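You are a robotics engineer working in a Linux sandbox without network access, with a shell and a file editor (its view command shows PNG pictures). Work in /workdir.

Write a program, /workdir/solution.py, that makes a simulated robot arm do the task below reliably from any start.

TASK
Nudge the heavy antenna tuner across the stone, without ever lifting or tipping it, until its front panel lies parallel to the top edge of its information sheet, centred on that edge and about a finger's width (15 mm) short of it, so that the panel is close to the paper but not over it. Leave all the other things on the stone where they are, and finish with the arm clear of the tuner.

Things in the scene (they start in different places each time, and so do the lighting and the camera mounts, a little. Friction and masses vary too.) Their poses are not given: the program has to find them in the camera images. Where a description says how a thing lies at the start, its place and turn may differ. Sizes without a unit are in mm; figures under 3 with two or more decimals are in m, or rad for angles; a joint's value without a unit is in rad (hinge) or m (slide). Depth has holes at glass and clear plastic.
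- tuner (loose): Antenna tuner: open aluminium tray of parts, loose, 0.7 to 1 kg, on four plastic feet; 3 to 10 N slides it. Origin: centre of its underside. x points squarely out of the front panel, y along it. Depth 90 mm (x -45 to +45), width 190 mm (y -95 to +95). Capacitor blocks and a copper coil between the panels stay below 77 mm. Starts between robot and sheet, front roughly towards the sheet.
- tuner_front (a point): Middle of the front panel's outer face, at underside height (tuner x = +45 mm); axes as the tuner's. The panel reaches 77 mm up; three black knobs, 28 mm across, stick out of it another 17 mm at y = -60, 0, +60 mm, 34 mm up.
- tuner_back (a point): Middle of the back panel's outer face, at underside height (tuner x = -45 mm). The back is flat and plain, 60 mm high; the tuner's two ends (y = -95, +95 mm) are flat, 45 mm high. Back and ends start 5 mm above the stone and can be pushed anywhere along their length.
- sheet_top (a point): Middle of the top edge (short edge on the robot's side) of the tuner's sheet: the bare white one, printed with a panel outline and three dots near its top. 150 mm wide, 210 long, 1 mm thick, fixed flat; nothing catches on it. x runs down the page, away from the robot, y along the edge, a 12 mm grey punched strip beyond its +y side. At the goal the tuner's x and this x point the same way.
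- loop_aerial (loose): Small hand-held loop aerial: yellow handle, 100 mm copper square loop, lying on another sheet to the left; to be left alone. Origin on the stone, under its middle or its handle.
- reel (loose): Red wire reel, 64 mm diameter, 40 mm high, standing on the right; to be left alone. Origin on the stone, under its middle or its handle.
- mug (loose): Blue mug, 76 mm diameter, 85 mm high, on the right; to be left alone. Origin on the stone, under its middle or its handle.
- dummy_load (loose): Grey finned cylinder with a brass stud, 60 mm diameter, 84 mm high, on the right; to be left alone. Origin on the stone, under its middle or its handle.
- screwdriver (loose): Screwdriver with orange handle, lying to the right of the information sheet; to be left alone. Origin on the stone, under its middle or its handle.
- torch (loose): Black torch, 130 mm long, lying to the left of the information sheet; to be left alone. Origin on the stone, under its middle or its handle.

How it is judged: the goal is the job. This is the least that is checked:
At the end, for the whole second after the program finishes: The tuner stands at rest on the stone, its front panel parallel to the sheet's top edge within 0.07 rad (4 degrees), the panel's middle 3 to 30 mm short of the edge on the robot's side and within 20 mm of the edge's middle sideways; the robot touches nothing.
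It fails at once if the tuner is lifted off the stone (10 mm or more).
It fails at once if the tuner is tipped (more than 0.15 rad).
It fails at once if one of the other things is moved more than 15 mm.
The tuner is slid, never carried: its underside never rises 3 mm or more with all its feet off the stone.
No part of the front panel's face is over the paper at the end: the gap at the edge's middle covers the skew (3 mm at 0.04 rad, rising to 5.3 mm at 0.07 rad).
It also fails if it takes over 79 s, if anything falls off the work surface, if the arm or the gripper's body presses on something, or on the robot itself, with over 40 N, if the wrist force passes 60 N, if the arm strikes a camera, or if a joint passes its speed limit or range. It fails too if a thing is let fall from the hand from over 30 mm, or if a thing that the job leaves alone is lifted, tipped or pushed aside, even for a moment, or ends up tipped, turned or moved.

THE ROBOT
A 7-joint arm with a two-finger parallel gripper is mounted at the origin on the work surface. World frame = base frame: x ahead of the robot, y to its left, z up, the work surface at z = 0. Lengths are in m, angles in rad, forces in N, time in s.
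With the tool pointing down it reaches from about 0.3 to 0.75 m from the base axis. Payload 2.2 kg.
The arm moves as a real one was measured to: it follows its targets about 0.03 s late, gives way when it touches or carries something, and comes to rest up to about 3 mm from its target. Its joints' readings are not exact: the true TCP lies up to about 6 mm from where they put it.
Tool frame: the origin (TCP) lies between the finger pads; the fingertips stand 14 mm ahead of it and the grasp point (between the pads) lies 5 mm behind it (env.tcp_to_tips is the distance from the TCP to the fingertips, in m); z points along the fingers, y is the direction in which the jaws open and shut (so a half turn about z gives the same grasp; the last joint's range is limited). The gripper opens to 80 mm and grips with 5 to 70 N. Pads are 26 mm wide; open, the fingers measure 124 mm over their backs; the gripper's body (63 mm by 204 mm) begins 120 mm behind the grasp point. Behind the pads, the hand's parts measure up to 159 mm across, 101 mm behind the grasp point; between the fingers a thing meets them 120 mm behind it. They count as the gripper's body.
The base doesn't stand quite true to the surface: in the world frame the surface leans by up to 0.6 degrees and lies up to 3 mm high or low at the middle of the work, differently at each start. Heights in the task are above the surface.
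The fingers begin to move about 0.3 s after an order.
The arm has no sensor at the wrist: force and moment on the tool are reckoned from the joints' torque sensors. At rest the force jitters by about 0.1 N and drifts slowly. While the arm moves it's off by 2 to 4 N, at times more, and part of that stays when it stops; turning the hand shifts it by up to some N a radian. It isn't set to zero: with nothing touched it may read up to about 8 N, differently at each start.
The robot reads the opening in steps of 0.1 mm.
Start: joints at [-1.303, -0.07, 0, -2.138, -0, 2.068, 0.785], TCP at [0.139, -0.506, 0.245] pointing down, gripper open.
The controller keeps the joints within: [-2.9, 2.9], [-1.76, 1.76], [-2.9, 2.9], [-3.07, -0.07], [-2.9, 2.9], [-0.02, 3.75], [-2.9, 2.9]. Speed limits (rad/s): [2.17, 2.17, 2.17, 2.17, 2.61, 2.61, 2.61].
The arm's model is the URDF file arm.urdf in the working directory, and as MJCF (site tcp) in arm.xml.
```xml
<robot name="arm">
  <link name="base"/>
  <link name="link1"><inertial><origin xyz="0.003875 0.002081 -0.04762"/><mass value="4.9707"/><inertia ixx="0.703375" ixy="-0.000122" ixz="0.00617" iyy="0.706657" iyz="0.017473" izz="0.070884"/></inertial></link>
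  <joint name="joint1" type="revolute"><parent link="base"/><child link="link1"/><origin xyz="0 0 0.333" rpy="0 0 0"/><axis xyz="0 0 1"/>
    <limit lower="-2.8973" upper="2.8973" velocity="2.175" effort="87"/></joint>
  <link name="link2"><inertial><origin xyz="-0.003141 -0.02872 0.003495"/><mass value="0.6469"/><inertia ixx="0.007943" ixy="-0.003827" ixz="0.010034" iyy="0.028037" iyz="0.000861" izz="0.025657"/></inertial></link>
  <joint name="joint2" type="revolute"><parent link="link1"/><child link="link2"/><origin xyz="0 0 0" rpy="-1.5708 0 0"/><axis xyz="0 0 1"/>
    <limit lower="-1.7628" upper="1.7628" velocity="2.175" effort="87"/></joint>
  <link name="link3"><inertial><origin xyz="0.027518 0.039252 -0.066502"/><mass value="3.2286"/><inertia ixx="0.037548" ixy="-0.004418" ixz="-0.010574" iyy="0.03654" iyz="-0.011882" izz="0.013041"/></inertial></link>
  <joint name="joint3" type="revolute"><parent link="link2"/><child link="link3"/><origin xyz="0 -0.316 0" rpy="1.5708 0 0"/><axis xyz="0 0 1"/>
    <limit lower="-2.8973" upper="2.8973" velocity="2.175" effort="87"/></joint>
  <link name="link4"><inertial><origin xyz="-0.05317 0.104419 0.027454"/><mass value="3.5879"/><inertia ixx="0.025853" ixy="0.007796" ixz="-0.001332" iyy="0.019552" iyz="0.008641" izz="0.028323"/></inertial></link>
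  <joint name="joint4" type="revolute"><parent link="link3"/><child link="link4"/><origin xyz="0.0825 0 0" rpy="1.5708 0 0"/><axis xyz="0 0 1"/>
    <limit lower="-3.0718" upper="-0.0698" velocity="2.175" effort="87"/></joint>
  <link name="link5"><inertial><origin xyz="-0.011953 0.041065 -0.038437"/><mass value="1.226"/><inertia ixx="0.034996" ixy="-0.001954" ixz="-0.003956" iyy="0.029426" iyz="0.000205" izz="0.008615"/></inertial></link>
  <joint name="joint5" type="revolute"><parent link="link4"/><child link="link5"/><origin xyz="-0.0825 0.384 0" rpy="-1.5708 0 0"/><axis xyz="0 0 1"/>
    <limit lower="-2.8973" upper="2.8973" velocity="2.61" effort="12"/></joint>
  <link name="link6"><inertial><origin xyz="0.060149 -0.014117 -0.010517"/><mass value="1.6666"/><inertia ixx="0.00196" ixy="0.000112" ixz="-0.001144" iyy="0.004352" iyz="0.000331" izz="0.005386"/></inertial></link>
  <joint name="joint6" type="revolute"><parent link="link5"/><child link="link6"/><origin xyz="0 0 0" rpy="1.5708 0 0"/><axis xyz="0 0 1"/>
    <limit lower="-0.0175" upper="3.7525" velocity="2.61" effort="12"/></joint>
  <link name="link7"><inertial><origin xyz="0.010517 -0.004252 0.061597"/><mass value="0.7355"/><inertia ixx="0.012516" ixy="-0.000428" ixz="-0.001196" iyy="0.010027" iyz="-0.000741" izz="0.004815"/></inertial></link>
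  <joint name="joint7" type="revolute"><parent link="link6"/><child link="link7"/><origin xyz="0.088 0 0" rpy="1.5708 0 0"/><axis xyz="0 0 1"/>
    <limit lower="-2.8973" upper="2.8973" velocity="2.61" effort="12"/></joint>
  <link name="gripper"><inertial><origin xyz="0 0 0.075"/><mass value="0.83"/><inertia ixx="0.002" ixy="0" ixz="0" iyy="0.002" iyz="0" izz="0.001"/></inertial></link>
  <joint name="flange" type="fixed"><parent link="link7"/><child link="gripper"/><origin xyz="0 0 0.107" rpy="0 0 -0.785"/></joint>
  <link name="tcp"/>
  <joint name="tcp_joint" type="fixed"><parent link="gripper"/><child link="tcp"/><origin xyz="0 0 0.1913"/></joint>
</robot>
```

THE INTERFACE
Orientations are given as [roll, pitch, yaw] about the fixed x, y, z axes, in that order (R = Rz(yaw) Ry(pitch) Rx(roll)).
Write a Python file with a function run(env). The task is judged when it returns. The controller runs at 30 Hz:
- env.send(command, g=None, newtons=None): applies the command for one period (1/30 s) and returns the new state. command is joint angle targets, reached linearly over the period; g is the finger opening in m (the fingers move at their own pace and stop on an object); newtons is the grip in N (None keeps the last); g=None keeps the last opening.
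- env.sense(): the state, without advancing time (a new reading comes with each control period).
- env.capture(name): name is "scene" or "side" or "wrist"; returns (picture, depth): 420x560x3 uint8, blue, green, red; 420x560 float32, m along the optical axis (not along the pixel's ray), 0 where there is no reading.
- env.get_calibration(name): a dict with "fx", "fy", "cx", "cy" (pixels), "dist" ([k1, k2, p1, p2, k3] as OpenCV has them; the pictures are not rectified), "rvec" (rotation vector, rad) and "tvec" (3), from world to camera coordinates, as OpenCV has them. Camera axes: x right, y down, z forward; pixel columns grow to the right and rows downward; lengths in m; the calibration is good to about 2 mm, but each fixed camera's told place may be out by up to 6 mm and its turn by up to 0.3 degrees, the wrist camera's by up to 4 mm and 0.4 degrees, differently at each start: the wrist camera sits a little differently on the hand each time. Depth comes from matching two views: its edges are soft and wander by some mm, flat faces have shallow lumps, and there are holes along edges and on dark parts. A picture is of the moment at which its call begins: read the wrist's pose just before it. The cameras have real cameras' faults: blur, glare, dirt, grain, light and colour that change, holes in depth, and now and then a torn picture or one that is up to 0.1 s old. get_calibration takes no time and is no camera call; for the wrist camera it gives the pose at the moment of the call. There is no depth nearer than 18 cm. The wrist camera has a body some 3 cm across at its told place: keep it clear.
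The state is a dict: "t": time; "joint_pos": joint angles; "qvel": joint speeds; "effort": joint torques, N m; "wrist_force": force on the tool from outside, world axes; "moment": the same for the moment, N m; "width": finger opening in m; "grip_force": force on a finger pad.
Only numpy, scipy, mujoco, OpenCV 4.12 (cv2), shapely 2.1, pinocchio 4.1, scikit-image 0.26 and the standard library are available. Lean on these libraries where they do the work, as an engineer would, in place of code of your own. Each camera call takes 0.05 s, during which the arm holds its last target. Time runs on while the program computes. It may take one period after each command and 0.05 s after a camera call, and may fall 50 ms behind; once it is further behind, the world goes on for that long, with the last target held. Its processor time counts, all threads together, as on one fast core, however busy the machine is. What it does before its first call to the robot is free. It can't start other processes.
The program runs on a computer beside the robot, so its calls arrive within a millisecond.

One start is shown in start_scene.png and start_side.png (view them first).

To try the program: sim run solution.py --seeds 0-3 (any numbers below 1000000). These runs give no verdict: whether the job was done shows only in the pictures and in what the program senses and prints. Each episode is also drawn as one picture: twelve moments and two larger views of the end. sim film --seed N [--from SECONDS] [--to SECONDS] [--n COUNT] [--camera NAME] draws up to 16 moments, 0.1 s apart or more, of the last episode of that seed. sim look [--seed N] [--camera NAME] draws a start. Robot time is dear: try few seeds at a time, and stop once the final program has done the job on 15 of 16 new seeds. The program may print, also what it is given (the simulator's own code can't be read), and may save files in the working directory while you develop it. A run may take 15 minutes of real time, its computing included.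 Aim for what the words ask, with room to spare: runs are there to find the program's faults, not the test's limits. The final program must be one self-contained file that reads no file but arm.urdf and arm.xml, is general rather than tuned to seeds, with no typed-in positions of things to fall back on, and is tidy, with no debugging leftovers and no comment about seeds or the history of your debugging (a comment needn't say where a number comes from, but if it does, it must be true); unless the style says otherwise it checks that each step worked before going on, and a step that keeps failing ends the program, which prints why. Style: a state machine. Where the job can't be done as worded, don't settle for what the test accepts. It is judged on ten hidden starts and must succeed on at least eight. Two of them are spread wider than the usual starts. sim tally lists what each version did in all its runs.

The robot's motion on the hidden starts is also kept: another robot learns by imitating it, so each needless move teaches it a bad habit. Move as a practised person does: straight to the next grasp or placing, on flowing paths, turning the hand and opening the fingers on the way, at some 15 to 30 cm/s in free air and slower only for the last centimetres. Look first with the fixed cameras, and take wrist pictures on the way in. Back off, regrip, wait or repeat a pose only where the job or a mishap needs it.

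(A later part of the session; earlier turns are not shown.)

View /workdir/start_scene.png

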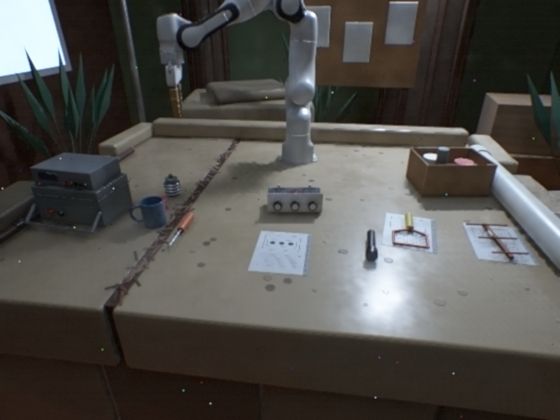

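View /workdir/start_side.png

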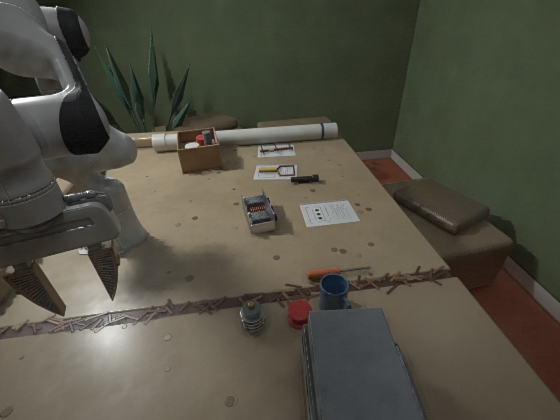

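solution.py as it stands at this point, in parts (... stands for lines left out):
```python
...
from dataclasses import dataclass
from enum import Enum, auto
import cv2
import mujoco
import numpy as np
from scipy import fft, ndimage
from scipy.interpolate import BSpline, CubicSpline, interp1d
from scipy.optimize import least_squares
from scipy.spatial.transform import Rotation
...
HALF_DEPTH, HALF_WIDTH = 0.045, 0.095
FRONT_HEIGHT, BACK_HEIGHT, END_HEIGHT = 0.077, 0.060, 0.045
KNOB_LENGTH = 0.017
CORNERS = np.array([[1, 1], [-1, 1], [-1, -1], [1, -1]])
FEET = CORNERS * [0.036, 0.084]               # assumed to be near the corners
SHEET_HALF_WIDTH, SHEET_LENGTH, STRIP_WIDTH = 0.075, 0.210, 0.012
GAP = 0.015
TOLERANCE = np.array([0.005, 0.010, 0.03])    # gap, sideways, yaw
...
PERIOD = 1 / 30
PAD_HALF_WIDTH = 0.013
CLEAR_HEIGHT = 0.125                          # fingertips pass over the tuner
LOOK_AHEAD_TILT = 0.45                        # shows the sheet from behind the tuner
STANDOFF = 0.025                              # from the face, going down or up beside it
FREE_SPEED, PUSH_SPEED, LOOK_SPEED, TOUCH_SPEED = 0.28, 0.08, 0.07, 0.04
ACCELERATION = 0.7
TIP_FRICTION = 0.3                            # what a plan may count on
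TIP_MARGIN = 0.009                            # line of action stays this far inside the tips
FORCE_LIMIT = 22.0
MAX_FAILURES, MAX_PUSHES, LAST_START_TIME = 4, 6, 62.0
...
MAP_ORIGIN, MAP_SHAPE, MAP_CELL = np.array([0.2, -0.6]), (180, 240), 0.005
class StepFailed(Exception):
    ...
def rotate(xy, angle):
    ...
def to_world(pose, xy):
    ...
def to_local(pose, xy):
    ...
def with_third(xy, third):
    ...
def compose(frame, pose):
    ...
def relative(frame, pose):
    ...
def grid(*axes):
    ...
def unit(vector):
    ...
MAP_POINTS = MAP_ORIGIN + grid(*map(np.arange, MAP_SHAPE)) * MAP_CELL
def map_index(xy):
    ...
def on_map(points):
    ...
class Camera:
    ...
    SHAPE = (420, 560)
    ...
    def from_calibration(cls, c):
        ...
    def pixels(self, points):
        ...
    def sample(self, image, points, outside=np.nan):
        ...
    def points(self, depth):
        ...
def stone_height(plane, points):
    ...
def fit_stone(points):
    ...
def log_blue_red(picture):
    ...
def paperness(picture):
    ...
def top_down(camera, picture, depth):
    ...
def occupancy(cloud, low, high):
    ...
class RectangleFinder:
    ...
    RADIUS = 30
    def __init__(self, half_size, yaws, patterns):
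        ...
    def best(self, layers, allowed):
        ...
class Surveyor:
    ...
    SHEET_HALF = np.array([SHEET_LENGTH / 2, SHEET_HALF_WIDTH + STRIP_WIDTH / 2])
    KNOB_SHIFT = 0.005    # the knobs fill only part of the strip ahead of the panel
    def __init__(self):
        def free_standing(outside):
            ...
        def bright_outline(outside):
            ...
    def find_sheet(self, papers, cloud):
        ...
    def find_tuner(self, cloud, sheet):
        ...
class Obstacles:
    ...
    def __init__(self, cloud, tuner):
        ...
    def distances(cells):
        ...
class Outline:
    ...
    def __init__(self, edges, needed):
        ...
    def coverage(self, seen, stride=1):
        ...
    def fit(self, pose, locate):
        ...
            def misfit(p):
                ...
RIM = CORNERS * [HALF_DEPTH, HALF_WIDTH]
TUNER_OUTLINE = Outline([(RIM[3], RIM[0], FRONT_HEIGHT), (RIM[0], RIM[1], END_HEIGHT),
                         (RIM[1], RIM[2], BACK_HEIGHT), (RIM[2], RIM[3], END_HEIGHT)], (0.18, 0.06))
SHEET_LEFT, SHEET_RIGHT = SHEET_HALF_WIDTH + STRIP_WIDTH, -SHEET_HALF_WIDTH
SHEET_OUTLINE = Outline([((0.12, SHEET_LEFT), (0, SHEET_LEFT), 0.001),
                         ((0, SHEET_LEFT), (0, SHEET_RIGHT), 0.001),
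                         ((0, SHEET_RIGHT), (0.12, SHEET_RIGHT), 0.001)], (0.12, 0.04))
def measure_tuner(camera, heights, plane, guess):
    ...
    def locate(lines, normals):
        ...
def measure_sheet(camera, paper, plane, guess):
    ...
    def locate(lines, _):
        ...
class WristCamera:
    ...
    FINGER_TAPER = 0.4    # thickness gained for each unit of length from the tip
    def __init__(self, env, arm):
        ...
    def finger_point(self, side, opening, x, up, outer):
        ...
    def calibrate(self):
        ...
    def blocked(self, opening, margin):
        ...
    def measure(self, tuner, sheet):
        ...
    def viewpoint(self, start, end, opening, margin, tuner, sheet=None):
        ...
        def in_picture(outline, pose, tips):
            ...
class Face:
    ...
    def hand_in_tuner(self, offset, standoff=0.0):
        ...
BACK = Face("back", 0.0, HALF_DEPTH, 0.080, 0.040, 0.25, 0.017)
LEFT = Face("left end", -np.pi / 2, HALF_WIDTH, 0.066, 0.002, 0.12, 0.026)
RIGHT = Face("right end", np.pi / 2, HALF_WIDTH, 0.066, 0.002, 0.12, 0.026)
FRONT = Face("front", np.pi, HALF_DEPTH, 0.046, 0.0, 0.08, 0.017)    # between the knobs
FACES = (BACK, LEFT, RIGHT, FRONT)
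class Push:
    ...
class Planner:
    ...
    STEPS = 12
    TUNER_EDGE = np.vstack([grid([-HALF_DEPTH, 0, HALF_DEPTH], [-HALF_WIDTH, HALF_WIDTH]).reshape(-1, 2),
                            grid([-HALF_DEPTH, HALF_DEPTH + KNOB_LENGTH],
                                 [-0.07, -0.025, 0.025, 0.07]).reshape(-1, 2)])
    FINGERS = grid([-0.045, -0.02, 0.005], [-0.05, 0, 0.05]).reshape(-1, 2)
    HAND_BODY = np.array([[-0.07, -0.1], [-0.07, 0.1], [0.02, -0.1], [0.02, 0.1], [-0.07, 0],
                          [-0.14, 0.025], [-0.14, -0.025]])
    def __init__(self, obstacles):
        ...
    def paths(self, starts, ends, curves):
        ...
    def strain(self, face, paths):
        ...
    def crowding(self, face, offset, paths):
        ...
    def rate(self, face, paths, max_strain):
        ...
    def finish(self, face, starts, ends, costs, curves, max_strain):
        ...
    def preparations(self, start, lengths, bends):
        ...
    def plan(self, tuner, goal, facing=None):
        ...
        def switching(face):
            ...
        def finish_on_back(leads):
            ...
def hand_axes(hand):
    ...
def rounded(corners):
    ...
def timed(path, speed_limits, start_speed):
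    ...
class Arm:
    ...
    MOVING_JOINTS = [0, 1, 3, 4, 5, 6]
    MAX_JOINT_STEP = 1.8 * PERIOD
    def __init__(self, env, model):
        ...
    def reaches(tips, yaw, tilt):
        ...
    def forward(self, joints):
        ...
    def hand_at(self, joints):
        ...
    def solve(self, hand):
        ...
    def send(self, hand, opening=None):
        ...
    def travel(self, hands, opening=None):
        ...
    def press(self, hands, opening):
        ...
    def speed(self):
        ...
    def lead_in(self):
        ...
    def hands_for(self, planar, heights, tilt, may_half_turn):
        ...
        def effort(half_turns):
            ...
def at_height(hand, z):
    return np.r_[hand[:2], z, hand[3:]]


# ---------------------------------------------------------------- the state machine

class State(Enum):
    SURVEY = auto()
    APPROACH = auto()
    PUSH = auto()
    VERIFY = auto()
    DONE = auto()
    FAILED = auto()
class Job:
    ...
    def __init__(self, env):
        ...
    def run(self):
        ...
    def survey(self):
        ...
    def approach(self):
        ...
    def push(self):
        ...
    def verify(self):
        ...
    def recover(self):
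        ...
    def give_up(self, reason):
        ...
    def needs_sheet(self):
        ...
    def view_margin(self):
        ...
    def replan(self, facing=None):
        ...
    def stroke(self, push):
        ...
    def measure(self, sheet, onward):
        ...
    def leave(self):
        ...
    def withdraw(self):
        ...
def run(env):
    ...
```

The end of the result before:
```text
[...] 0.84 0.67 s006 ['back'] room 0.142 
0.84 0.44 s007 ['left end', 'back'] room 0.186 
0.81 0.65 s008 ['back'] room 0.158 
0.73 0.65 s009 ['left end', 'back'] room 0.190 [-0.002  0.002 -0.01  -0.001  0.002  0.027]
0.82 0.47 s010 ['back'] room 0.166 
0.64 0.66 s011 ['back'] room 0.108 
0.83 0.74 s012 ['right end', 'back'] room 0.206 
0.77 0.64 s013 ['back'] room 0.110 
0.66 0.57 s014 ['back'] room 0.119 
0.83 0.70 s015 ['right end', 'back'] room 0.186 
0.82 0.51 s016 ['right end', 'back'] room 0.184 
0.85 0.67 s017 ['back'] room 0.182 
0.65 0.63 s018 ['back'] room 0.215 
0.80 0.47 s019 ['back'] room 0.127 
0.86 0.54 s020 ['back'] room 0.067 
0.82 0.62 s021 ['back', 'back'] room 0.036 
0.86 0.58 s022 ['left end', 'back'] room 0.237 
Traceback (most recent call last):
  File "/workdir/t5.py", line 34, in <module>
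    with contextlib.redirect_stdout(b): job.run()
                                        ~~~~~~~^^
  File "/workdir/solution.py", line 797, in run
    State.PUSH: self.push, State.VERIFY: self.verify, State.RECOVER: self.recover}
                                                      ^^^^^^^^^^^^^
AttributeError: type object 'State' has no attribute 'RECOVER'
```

```bash
cd /workdir; sed -i 's/^    DONE = auto()/    RECOVER = auto()\n    DONE = auto()/' solution.py; OMP_NUM_THREADS=1 OPENBLAS_NUM_THREADS=1 python3 t5.py | tail -n +24; wc solution.py
```

```text
[ 0.685 -0.083 -0.303] [-0.148  0.075  0.537] ['left end', 'back', 'DONE'] 0.08366315831122716 [0.758 0.663 0.    0.675 1.206 0.866 1.8  ] -2.8210125063610487
[0.679 0.083 0.029] [-0.052  0.076 -0.646] ['left end', 'back', 'DONE'] 0.17280146433748084 [0.727 0.688 0.    0.969 0.994 0.919 1.8  ] -2.608180407722774
[ 0.724 -0.168  0.152] [-0.132  0.087  0.054] ['left end', 'back', 'DONE'] 0.2003431459016569 [0.664 0.541 0.    0.587 0.982 0.591 1.8  ] -2.6266758898771045
[ 0.681 -0.042  0.328] [-0.047  0.045  0.196] ['left end', 'back', 'DONE'] 0.26045418721699426 [0.769 0.624 0.    0.645 1.256 0.745 1.8  ] -2.706607479012369
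[ 0.677 -0.058 -0.072] [-0.057 -0.065  0.16 ] ['right end', 'back', 'DONE'] 0.060604214939201234 [0.507 0.718 0.    0.83  1.45  1.002 1.8  ] -2.7258952315151292
[ 0.606  0.159 -0.089] [-0.139  0.031  0.555] ['back', 'DONE'] 0.04169728981762921 [0.952 0.797 0.    0.849 1.312 0.894 1.46 ] -3.0518
[ 0.649  0.164 -0.   ] [-0.105  0.029  0.644] ['left end', 'back', 'DONE'] 0.1334862865003516 [0.9   0.674 0.    0.763 1.163 0.801 1.8  ] -2.911919966877795
[0.645 0.084 0.139] [-0.052 -0.092  0.298] ['right end', 'back', 'DONE'] 0.12896855638486954 [0.554 0.787 0.    0.748 1.314 0.964 1.8  ] -2.8202367461079993
[ 0.737  0.168 -0.32 ] [-0.059  0.115  0.594] ['left end', 'front', 'back', 'DONE'] 0.03448967198016216 [0.742 1.307 0.    1.8   0.834 1.744 1.8  ] -2.716429658875253
[ 0.632 -0.025  0.308] [-0.091 -0.058 -0.336] ['right end', 'back', 'DONE'] 0.047990051314926424 [0.498 0.823 0.    0.778 1.28  0.846 1.8  ] -2.853947598488112
[ 0.716  0.022 -0.14 ] [-0.107  0.076  0.164] ['left end', 'back', 'DONE'] 0.07431300609564441 [0.753 0.625 0.    0.756 1.262 0.948 1.8  ] -2.6968991121821637
[ 0.743 -0.047  0.035] [-0.088  0.084 -0.461] ['left end', 'back', 'DONE'] 0.10861159660214616 [0.677 0.591 0.    0.784 1.281 0.991 1.8  ] -2.6416927913863675
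[ 0.572 -0.049 -0.278] [-0.081 -0.054  0.263] ['right end', 'back', 'DONE'] 0.10740824852779501 [0.549 0.898 0.    0.664 1.8   0.973 1.8  ] -3.0518
[ 0.664 -0.148  0.318] [-0.09  -0.118  0.354] ['right end', 'back', 'DONE'] 0.10535011823580202 [0.505 1.128 0.    1.652 0.799 0.715 1.8  ] -2.438443971630186
[ 0.727 -0.01   0.272] [-0.07   0.1   -0.484] ['left end', 'back', 'DONE'] 0.024699062712968248 [0.722 0.574 0.    0.733 1.389 1.069 1.8  ] -2.706144575448539
[0.603 0.167 0.199] [-0.099  0.075  0.134] ['left end', 'back', 'DONE'] 0.043176497171503625 [1.037 0.805 0.    0.702 1.417 1.028 1.8  ] -2.9794265698973352
[ 0.688  0.149 -0.287] [-0.062 -0.028 -0.227] ['right end', 'back', 'DONE'] 0.27294128573185195 [0.689 0.572 0.    0.628 0.979 0.603 1.8  ] -2.703530573933491
[ 0.704  0.127 -0.238] [-0.076  0.077  0.626] ['left end', 'back', 'DONE'] 0.01902659624090026 [0.825 0.554 0.    0.715 0.966 0.761 1.8  ] -2.701271834175728
[ 0.646  0.031 -0.249] [-0.052  0.044  0.421] ['left end', 'back', 'DONE'] 0.03999845131742989 [0.772 0.689 0.    0.734 1.181 0.86  1.8  ] -2.68829796117308
[ 0.731  0.03  -0.303] [-0.075  0.017  0.424] ['left end', 'back', 'DONE'] 0.0024015843294836435 [0.685 0.62  0.    0.792 0.716 1.121 1.8  ] -2.637336748846438
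[0.666 0.113 0.328] [-0.113 -0.079 -0.141] ['right end', 'back', 'DONE'] 0.04162342913903851 [0.55  0.715 0.    0.631 1.153 0.84  1.8  ] -2.8523440212404516
[0.604 0.131 0.043] [-0.099  0.096 -0.538] ['left end', 'back', 'DONE'] 0.16382932729586552 [0.889 0.817 0.    0.778 0.9   0.873 1.8  ] -2.8084053752415916
[ 0.712  0.02  -0.183] [-0.091 -0.117  0.277] ['right end', 'back', 'DONE'] 0.02912635112776322 [0.521 0.715 0.    0.648 1.067 0.752 1.8  ] -2.8017259669576897
[ 0.595 -0.067  0.143] [-0.055 -0.038 -0.339] ['right end', 'back', 'DONE'] 0.0178059803406628 [0.504 0.801 0.    0.74  1.187 0.895 1.8  ] -2.9067410708791384
[ 0.723  0.116 -0.072] [-0.101  0.078  0.235] ['left end', 'back', 'DONE'] 0.0899656643877141 [0.805 0.594 0.    0.771 1.318 1.045 1.8  ] -2.67904905348976
[0.721 0.093 0.126] [-0.054  0.077 -0.417] ['left end', 'back', 'DONE'] 0.12334508509081019 [0.744 0.672 0.    0.954 1.22  0.999 1.8  ] -2.597395820699633
[ 0.587 -0.178 -0.117] [-0.046 -0.056  0.43 ] ['right end', 'back', 'DONE'] 0.14777183058962523 [0.503 0.832 0.    0.897 1.267 0.888 1.8  ] -2.8030663393265995
[0.601 0.031 0.303] [-0.075  0.115  0.097] ['left end', 'back', 'DONE'] 0.18676761404962391 [0.882 0.814 0.    0.765 1.199 0.857 1.8  ] -2.9640298699651852
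[0.747 0.121 0.184] [-0.057  0.032 -0.187] ['left end', 'back', 'DONE'] 0.07133118396619424 [0.741 0.633 0.    0.915 1.352 1.085 1.8  ] -2.596434313992961
[0.611 0.07  0.129] [-0.129  0.113  0.222] ['left end', 'back', 'DONE'] 0.11152805328681381 [0.934 0.834 0.    0.782 1.341 0.914 1.8  ] -3.02906082915223
[ 0.666  0.123 -0.009] [-0.1   -0.058 -0.447] ['right end', 'back', 'DONE'] 0.25647689587835654 [0.647 0.695 0.    0.617 1.284 0.748 1.8  ] -2.6993675162391253
[ 0.739 -0.04  -0.221] [-0.058  0.095 -0.587] ['left end', 'back', 'DONE'] 0.1537153276833013 [0.64  0.922 0.    1.476 0.919 0.969 1.8  ] -2.423778797225001
[0.582 0.098 0.212] [-0.108 -0.049 -0.29 ] ['right end', 'back', 'DONE'] 0.04293679710439363 [0.593 0.901 0.    0.633 1.437 0.983 1.164] -3.0518
[0.635 0.028 0.018] [-0.113  0.033  0.228] ['back', 'DONE'] 0.002934534179244881 [0.681 0.782 0.    0.763 1.8   0.856 1.8  ] -3.0174571274406095
[0.668 0.04  0.073] [-0.11   0.016  0.632] ['left end', 'back', 'DONE'] 0.24985263256904575 [0.816 0.714 0.    0.727 1.023 0.785 1.8  ] -2.845009794288154
[ 0.647  0.123 -0.276] [-0.058  0.106 -0.31 ] ['left end', 'back', 'DONE'] 0.16099787360224457 [0.772 0.839 0.    1.289 0.999 0.917 1.8  ] -2.643465370948721
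[ 0.699 -0.006  0.33 ] [-0.069  0.079 -0.313] ['left end', 'back', 'DONE'] 0.09045239994122663 [0.684 0.603 0.    0.633 1.207 0.875 1.8  ] -2.7152906190841777
[ 0.625 -0.097  0.1  ] [-0.122  0.087 -0.298] ['back', 'DONE'] 0.041351498983147494 [0.643 0.833 0.    0.762 1.507 0.916 1.254] -3.0518
[ 0.592 -0.152  0.023] [-0.133  0.074 -0.621] ['back', 'back', 'DONE'] 0.039755014893997465 [0.856 1.099 0.    0.882 1.557 1.052 1.291] -3.0518
[ 0.737 -0.03  -0.075] [-0.086  0.039  0.208] ['left end', 'back', 'DONE'] 0.051982418695680786 [0.669 0.602 0.    0.701 1.191 0.943 1.8  ] -2.6129026320319153
[ 0.585 -0.064  0.282] [-0.1    0.095 -0.052] ['left end', 'back', 'DONE'] 0.19133755427820393 [0.846 0.804 0.    0.754 1.168 0.819 1.8  ] -3.0308330127048415
[ 0.706 -0.005  0.138] [-0.117  0.094 -0.305] ['left end', 'back', 'DONE'] 0.06328992659698257 [0.783 0.645 0.    0.666 1.166 0.809 1.8  ] -2.8682873178300765
[0.571 0.08  0.117] [-0.081  0.045  0.112] ['left end', 'back', 'DONE'] 0.04206929074565118 [0.868 0.945 0.    0.749 0.924 1.033 1.8  ] -3.0518
[ 0.591 -0.026  0.082] [-0.11  0.05 -0.35] ['back', 'DONE'] 0.05589743843510547 [0.816 0.893 0.    0.843 1.553 0.977 1.385] -3.0518
[0.596 0.09  0.111] [-0.105 -0.087  0.213] ['right end', 'back', 'DONE'] 0.0939341259788761 [0.586 0.868 0.    0.602 1.66  0.952 1.8  ] -3.0518
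[ 0.705 -0.121  0.125] [-0.113  0.1    0.327] ['left end', 'back', 'DONE'] 0.24027599418834958 [0.743 0.591 0.    0.677 1.138 0.791 1.8  ] -2.759058682092995
[ 0.715 -0.018  0.249] [-0.087  0.069 -0.406] ['left end', 'back', 'DONE'] 0.0557076694731374 [0.721 0.589 0.    0.752 1.428 1.037 1.8  ] -2.74539584996311
[ 0.745 -0.154  0.186] [-0.1   -0.089 -0.174] ['right end', 'back', 'DONE'] 0.07559060370084006 [0.478 0.897 0.    0.985 1.197 0.981 1.8  ] -2.4411862690373347
[ 0.639 -0.092 -0.136] [-0.106  0.111 -0.053] ['left end', 'back', 'DONE'] 0.08551931942840096 [0.801 0.764 0.    0.626 1.237 0.874 1.8  ] -2.980581987950625
[ 0.597 -0.149  0.157] [-0.06   0.094  0.013] ['left end', 'back', 'DONE'] 0.23424037578770332 [1.059 0.741 0.    0.661 1.155 0.832 1.8  ] -2.8389850513151256
[0.671 0.035 0.237] [-0.101  0.079  0.031] ['left end', 'back', 'DONE'] 0.11543151410764282 [0.782 0.7   0.    0.693 1.177 0.831 1.8  ] -2.8335867058922775
[0.742 0.078 0.272] [-0.051  0.073 -0.491] ['left end', 'back', 'DONE'] 0.10064235557555123 [0.722 0.653 0.    0.915 1.346 1.045 1.8  ] -2.5673261432493026
[ 0.592  0.042 -0.151] [-0.11  -0.078  0.341] ['back', 'back', 'DONE'] 0.04693603817231956 [0.661 0.859 0.    0.887 1.476 0.948 1.561] -3.0518
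[ 0.724 -0.132  0.011] [-0.109  0.07  -0.046] ['left end', 'back', 'DONE'] 0.07548967859861501 [0.661 0.597 0.    0.578 1.124 0.796 1.8  ] -2.690110318512305
[0.702 0.024 0.316] [-0.106  0.117 -0.11 ] ['left end', 'back', 'DONE'] 0.09351536440468974 [0.767 0.61  0.    0.681 1.206 0.86  1.8  ] -2.8015956439798577
[0.576 0.175 0.209] [-0.137  0.084 -0.314] ['back', 'DONE'] 0.015019024527393732 [1.049 0.867 0.    0.863 0.796 0.94  1.1  ] -3.0518
[0.615 0.098 0.17 ] [-0.061 -0.087  0.322] ['right end', 'back', 'DONE'] 0.147873790318431 [0.573 0.817 0.    0.677 1.24  0.931 1.8  ] -2.9226375503867157
[ 0.655 -0.063  0.155] [-0.061 -0.043 -0.449] ['right end', 'back', 'DONE'] 0.003520360882291208 [0.49  0.768 0.    0.688 0.999 1.027 1.8  ] -2.727914742022522
[ 0.749  0.151 -0.139] [-0.064 -0.098  0.536] ['right end', 'back', 'DONE'] 0.03645214266272182 [0.565 0.809 0.    0.795 1.265 1.019 1.8  ] -2.5817128000047145
[ 0.739 -0.053 -0.045] [-0.119  0.114 -0.176] ['left end', 'back', 'DONE'] 0.049990187468677214 [0.735 0.598 0.    0.74  1.163 0.84  1.8  ] -2.7393745127118776
[0.585 0.057 0.143] [-0.111 -0.069 -0.118] ['right end', 'back', 'DONE'] 0.05613601316947221 [0.562 0.909 0.    0.633 1.2   0.992 1.8  ] -3.0518
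[0.649 0.178 0.237] [-0.085 -0.073  0.244] ['right end', 'back', 'DONE'] 0.10429097416912553 [0.598 0.798 0.    0.7   1.213 0.888 1.8  ] -2.8324628429240897
[ 0.656  0.018 -0.136] [-0.102 -0.109  0.402] ['right end', 'back', 'DONE'] 0.095202851951744 [0.544 0.783 0.    0.621 1.184 0.793 1.8  ] -2.9884768614763613
[0.731 0.13  0.022] [-0.11   0.051  0.272] ['left end', 'back', 'DONE'] 0.005761929511458248 [0.773 0.646 0.    0.773 0.82  1.093 1.8  ] -2.7649318512487877
[0.739 0.018 0.278] [-0.115  0.063  0.343] ['left end', 'back', 'DONE'] 0.2433912617304766 [0.749 0.588 0.    0.663 1.1   0.766 1.8  ] -2.7351369239001513
[ 0.669 -0.117 -0.075] [-0.119  0.112  0.188] ['left end', 'back', 'DONE'] 0.13423605218875245 [0.729 0.694 0.    0.654 1.296 0.93  1.8  ] -2.806357430651652
[ 0.599 -0.074  0.119] [-0.076  0.043  0.348] ['left end', 'back', 'DONE'] 0.26464557421725365 [1.064 0.818 0.    0.745 1.158 0.864 1.8  ] -2.928659100858787
[ 0.659  0.062 -0.085] [-0.145  0.111  0.029] ['left end', 'back', 'DONE'] 0.06857942252009543 [0.883 0.716 0.    0.625 1.113 0.769 1.8  ] -2.963501586258015
[0.704 0.011 0.211] [-0.091 -0.091  0.184] ['right end', 'back', 'DONE'] 0.12185529601159156 [0.524 0.773 0.    0.762 1.058 0.88  1.8  ] -2.6592116924850546
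[0.67  0.098 0.14 ] [-0.114  0.037  0.566] ['left end', 'back', 'DONE'] 0.23918486897012603 [1.004 0.699 0.    0.747 1.272 0.845 1.8  ] -2.8818507790295476
[ 0.693 -0.048  0.271] [-0.063  0.085 -0.511] ['left end', 'back', 'DONE'] 0.05101584094460264 [0.715 0.606 0.    0.735 1.454 1.062 1.8  ] -2.7731807537986497
[ 0.584 -0.042 -0.221] [-0.11  -0.117  0.426] ['right end', 'back', 'DONE'] 0.12207178956647265 [0.549 0.907 0.    0.574 1.387 0.972 1.8  ] -3.0518
[ 0.579 -0.084 -0.286] [-0.146  0.013 -0.411] ['back', 'DONE'] 0.012268616261394139 [0.898 0.907 0.    0.83  1.8   0.971 1.797] -3.0518
[ 0.583  0.15  -0.232] [-0.14   0.113  0.217] ['left end', 'back', 'DONE'] 0.13190512067085294 [1.016 0.725 0.    0.765 0.933 0.736 1.8  ] -2.8807496211776256
[ 0.713 -0.021 -0.303] [-0.13  -0.098 -0.217] ['right end', 'back', 'DONE'] 0.1940813446718785 [0.549 0.622 0.    0.543 0.905 0.667 1.8  ] -2.6642554636807305
[ 0.727 -0.054  0.285] [-0.052  0.072 -0.135] ['left end', 'back', 'DONE'] 0.1415938740660167 [0.652 0.56  0.    0.621 1.229 0.936 1.8  ] -2.5877393615112076
[ 0.724 -0.015 -0.247] [-0.061  0.076 -0.474] ['left end', 'back', 'DONE'] 0.14771812701886614 [0.657 0.768 0.    1.177 1.005 0.977 1.8  ] -2.4559714827930876
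[ 0.631  0.117 -0.03 ] [-0.05  -0.045  0.333] ['right end', 'back', 'DONE'] 0.03556983720109758 [0.591 0.815 0.    0.779 1.45  0.996 1.8  ] -2.8496591802266122
[ 0.621  0.096 -0.318] [-0.136 -0.058  0.481] ['back', 'DONE'] 0.06707841103210677 [0.715 0.868 0.    0.786 1.559 0.959 1.143] -3.0518
[ 0.628 -0.006 -0.259] [-0.09  -0.097 -0.466] ['right end', 'back', 'DONE'] 0.21553426174088777 [0.719 0.752 0.    0.564 1.31  0.795 1.8  ] -2.738297660564758
[ 0.714 -0.092 -0.29 ] [-0.087 -0.085 -0.581] ['right end', 'back', 'DONE'] 0.07920189642834236 [0.53  0.623 0.    0.504 0.918 0.678 1.8  ] -2.5223760523508316
[ 0.719 -0.037  0.241] [-0.072 -0.072 -0.54 ] ['right end', 'back', 'DONE'] 0.04469340281868893 [0.477 0.743 0.    0.832 1.134 0.938 1.8  ] -2.454783550076224
[0.64  0.092 0.125] [-0.078  0.065 -0.132] ['left end', 'back', 'DONE'] 0.11782296613905135 [0.831 0.761 0.    0.7   1.345 0.972 1.8  ] -2.885328870621676
[ 0.591  0.114 -0.102] [-0.077  0.117  0.262] ['left end', 'back', 'DONE'] 0.1361865322414896 [0.952 0.791 0.    0.781 1.35  0.927 1.8  ] -2.8894737232797647
[ 0.733 -0.175  0.068] [-0.14   0.089  0.598] ['left end', 'back', 'DONE'] 0.2593630280530244 [0.7   0.566 0.    0.638 1.076 0.725 1.8  ] -2.6905424053887743
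[ 0.576 -0.132  0.22 ] [-0.078  0.116  0.333] ['left end', 'back', 'DONE'] 0.2937844206510778 [0.918 0.785 0.    0.803 1.241 0.794 1.8  ] -2.9820857271032515
[ 0.677  0.014 -0.323] [-0.068 -0.028 -0.511] ['right end', 'back', 'DONE'] 0.28208805603000364 [0.614 0.685 0.    0.569 0.88  0.713 1.8  ] -2.647361141871046
[ 0.68 -0.15  0.09] [-0.062 -0.051  0.028] ['right end', 'back', 'DONE'] 0.10812574415708656 [0.495 0.725 0.    0.941 1.283 0.984 1.8  ] -2.5804307921765637
[ 0.733  0.073 -0.194] [-0.049 -0.038  0.421] ['right end', 'back', 'DONE'] 0.03531929801455718 [0.551 0.668 0.    0.884 1.402 1.085 1.8  ] -2.5479433500688318
[0.651 0.104 0.278] [-0.055  0.073 -0.23 ] ['left end', 'back', 'DONE'] 0.03469954500416749 [0.864 0.729 0.    0.751 1.454 1.06  1.8  ] -2.8058425573114185
[ 0.618 -0.047  0.229] [-0.15   0.094 -0.215] ['left end', 'back', 'DONE'] 0.1040459761796851 [0.814 0.846 0.    0.731 1.323 0.92  1.8  ] -3.0518
[ 0.688  0.039 -0.309] [-0.098 -0.041 -0.198] ['right end', 'back', 'DONE'] 0.24244481866330578 [0.668 0.617 0.    0.598 1.015 0.654 1.8  ] -2.663154734084687
[ 0.667 -0.154 -0.101] [-0.091  0.114  0.369] ['left end', 'back', 'DONE'] 0.16994421636686835 [0.711 0.684 0.    0.632 1.239 0.903 1.8  ] -2.690325721233671
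[ 0.584 -0.171 -0.188] [-0.136  0.071 -0.453] ['back', 'DONE'] 0.028360206795312093 [0.83  0.849 0.    0.815 1.168 0.92  1.258] -3.0518
[ 0.631 -0.175  0.285] [-0.116  0.082  0.601] ['left end', 'back', 'DONE'] 0.3224953022354007 [0.784 0.65  0.    0.754 1.048 0.824 1.8  ] -3.001479301186065
[ 0.701 -0.086 -0.005] [-0.068  0.048  0.426] ['left end', 'back', 'DONE'] 0.21893751295744654 [0.7   0.653 0.    0.625 1.14  0.824 1.8  ] -2.673242826704834
[ 0.711 -0.177  0.077] [-0.088 -0.095  0.12 ] ['right end', 'back', 'DONE'] 0.12336968397844073 [0.488 0.801 0.    0.798 0.969 0.907 1.8  ] -2.4951275508487543
[0.706 0.013 0.114] [-0.076 -0.071  0.555] ['right end', 'back', 'DONE'] 0.14864348159000146 [0.541 0.787 0.    0.979 1.004 0.934 1.8  ] -2.560577310870306
[ 0.629  0.03  -0.262] [-0.045  0.037 -0.05 ] ['left end', 'back', 'DONE'] 0.15093906980080607 [0.764 0.727 0.    0.866 1.416 0.934 1.8  ] -2.726261884882789
[0.673 0.099 0.233] [-0.06   0.062 -0.198] ['left end', 'back', 'DONE'] 0.037440618146568266 [0.83  0.692 0.    0.766 1.441 1.071 1.8  ] -2.7451156912696253
[ 0.571  0.006 -0.084] [-0.057 -0.04   0.211] ['right end', 'back', 'DONE'] 0.02754795290829899 [0.573 0.959 0.    0.755 1.369 1.038 1.8  ] -3.0518
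[ 0.579 -0.1   -0.275] [-0.134 -0.09  -0.165] ['right end', 'back', 'DONE'] 0.03805462167558082 [0.499 0.907 0.    0.621 1.495 0.984 1.177] -3.0518
[ 0.683  0.019 -0.073] [-0.073  0.105 -0.135] ['left end', 'back', 'DONE'] 0.10901343857964142 [0.774 0.686 0.    0.804 1.327 0.977 1.8  ] -2.746367904944831
[ 0.638  0.005 -0.175] [-0.132 -0.027  0.23 ] ['back', 'DONE'] 0.025551785109429404 [0.604 0.811 0.    0.702 0.74  0.897 0.67 ] -3.0518
[ 0.573 -0.13   0.203] [-0.115  0.014 -0.578] ['back', 'DONE'] 0.07649275755276458 [0.739 0.907 0.    0.831 1.8   1.02  1.382] -3.0518
[ 0.617 -0.13   0.31 ] [-0.058  0.09  -0.03 ] ['left end', 'back', 'DONE'] 0.27097026326240253 [0.96  0.669 0.    0.664 1.11  0.717 1.8  ] -2.8285699478366615
[0.576 0.087 0.192] [-0.049 -0.111  0.407] ['right end', 'back', 'DONE'] 0.15616800345710657 [0.568 0.926 0.    0.673 1.178 1.01  1.8  ] -3.016370432285825
[ 0.649 -0.034  0.059] [-0.077  0.097  0.12 ] ['left end', 'back', 'DONE'] 0.1347826797106055 [0.754 0.751 0.    0.671 1.293 0.923 1.8  ] -2.814481171512048
[ 0.733 -0.03   0.179] [-0.045 -0.101  0.269] ['right end', 'back', 'DONE'] 0.10028872039023949 [0.513 1.087 0.    1.537 1.27  1.011 1.8  ] -2.474585353468605
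[ 0.745 -0.084  0.106] [-0.07  -0.085  0.481] ['right end', 'back', 'DONE'] 0.1432672485463176 [0.515 1.056 0.    1.496 0.951 0.989 1.8  ] -2.405877735358896
[0.661 0.164 0.257] [-0.051 -0.076  0.435] ['right end', 'back', 'DONE'] 0.10382263521200322 [0.585 0.773 0.    0.866 1.188 0.867 1.8  ] -2.7022626502986045
[ 0.749  0.08  -0.106] [-0.054  0.051 -0.217] ['left end', 'back', 'DONE'] 0.11030111180502805 [0.702 0.764 0.    1.156 1.206 1.047 1.8  ] -2.5374611283420805
[0.579 0.056 0.309] [-0.143  0.062 -0.353] ['left end', 'back', 'DONE'] 0.004557263190285086 [0.976 0.869 0.    0.632 1.034 0.965 0.842] -3.0518
[ 0.571 -0.033 -0.043] [-0.094  0.043 -0.45 ] ['back', 'DONE'] 0.01317881821147232 [0.933 0.961 0.    0.875 1.37  1.05  1.523] -3.0518
[ 0.596 -0.11  -0.32 ] [-0.078  0.118 -0.531] ['left end', 'back', 'DONE'] 0.17166076959464108 [0.699 0.852 0.    0.691 0.947 0.916 1.8  ] -2.9153483281987227
[ 0.622  0.11  -0.206] [-0.11   0.038  0.537] ['left end', 'back', 'DONE'] 0.005373770404953636 [0.877 0.689 0.    0.75  0.853 1.054 1.8  ] -2.916540209434261
[0.623 0.081 0.124] [-0.053  0.064 -0.146] ['left end', 'back', 'DONE'] 0.1043909197726592 [0.86  0.802 0.    0.78  1.396 0.969 1.8  ] -2.867449598867259
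64 ('left end', 'back', 'DONE')
115 ('back', 'DONE')
60 ('right end', 'back', 'DONE')
1 ('left end', 'front', 'back', 'DONE')
2 ('left end', 'DONE')
1 ('front', 'left end', 'DONE')
4 ('right end', 'DONE')
2 ('back', 'back', 'DONE')
1 ('front', 'back', 'DONE')
  945  5119 45422 solution.py
```

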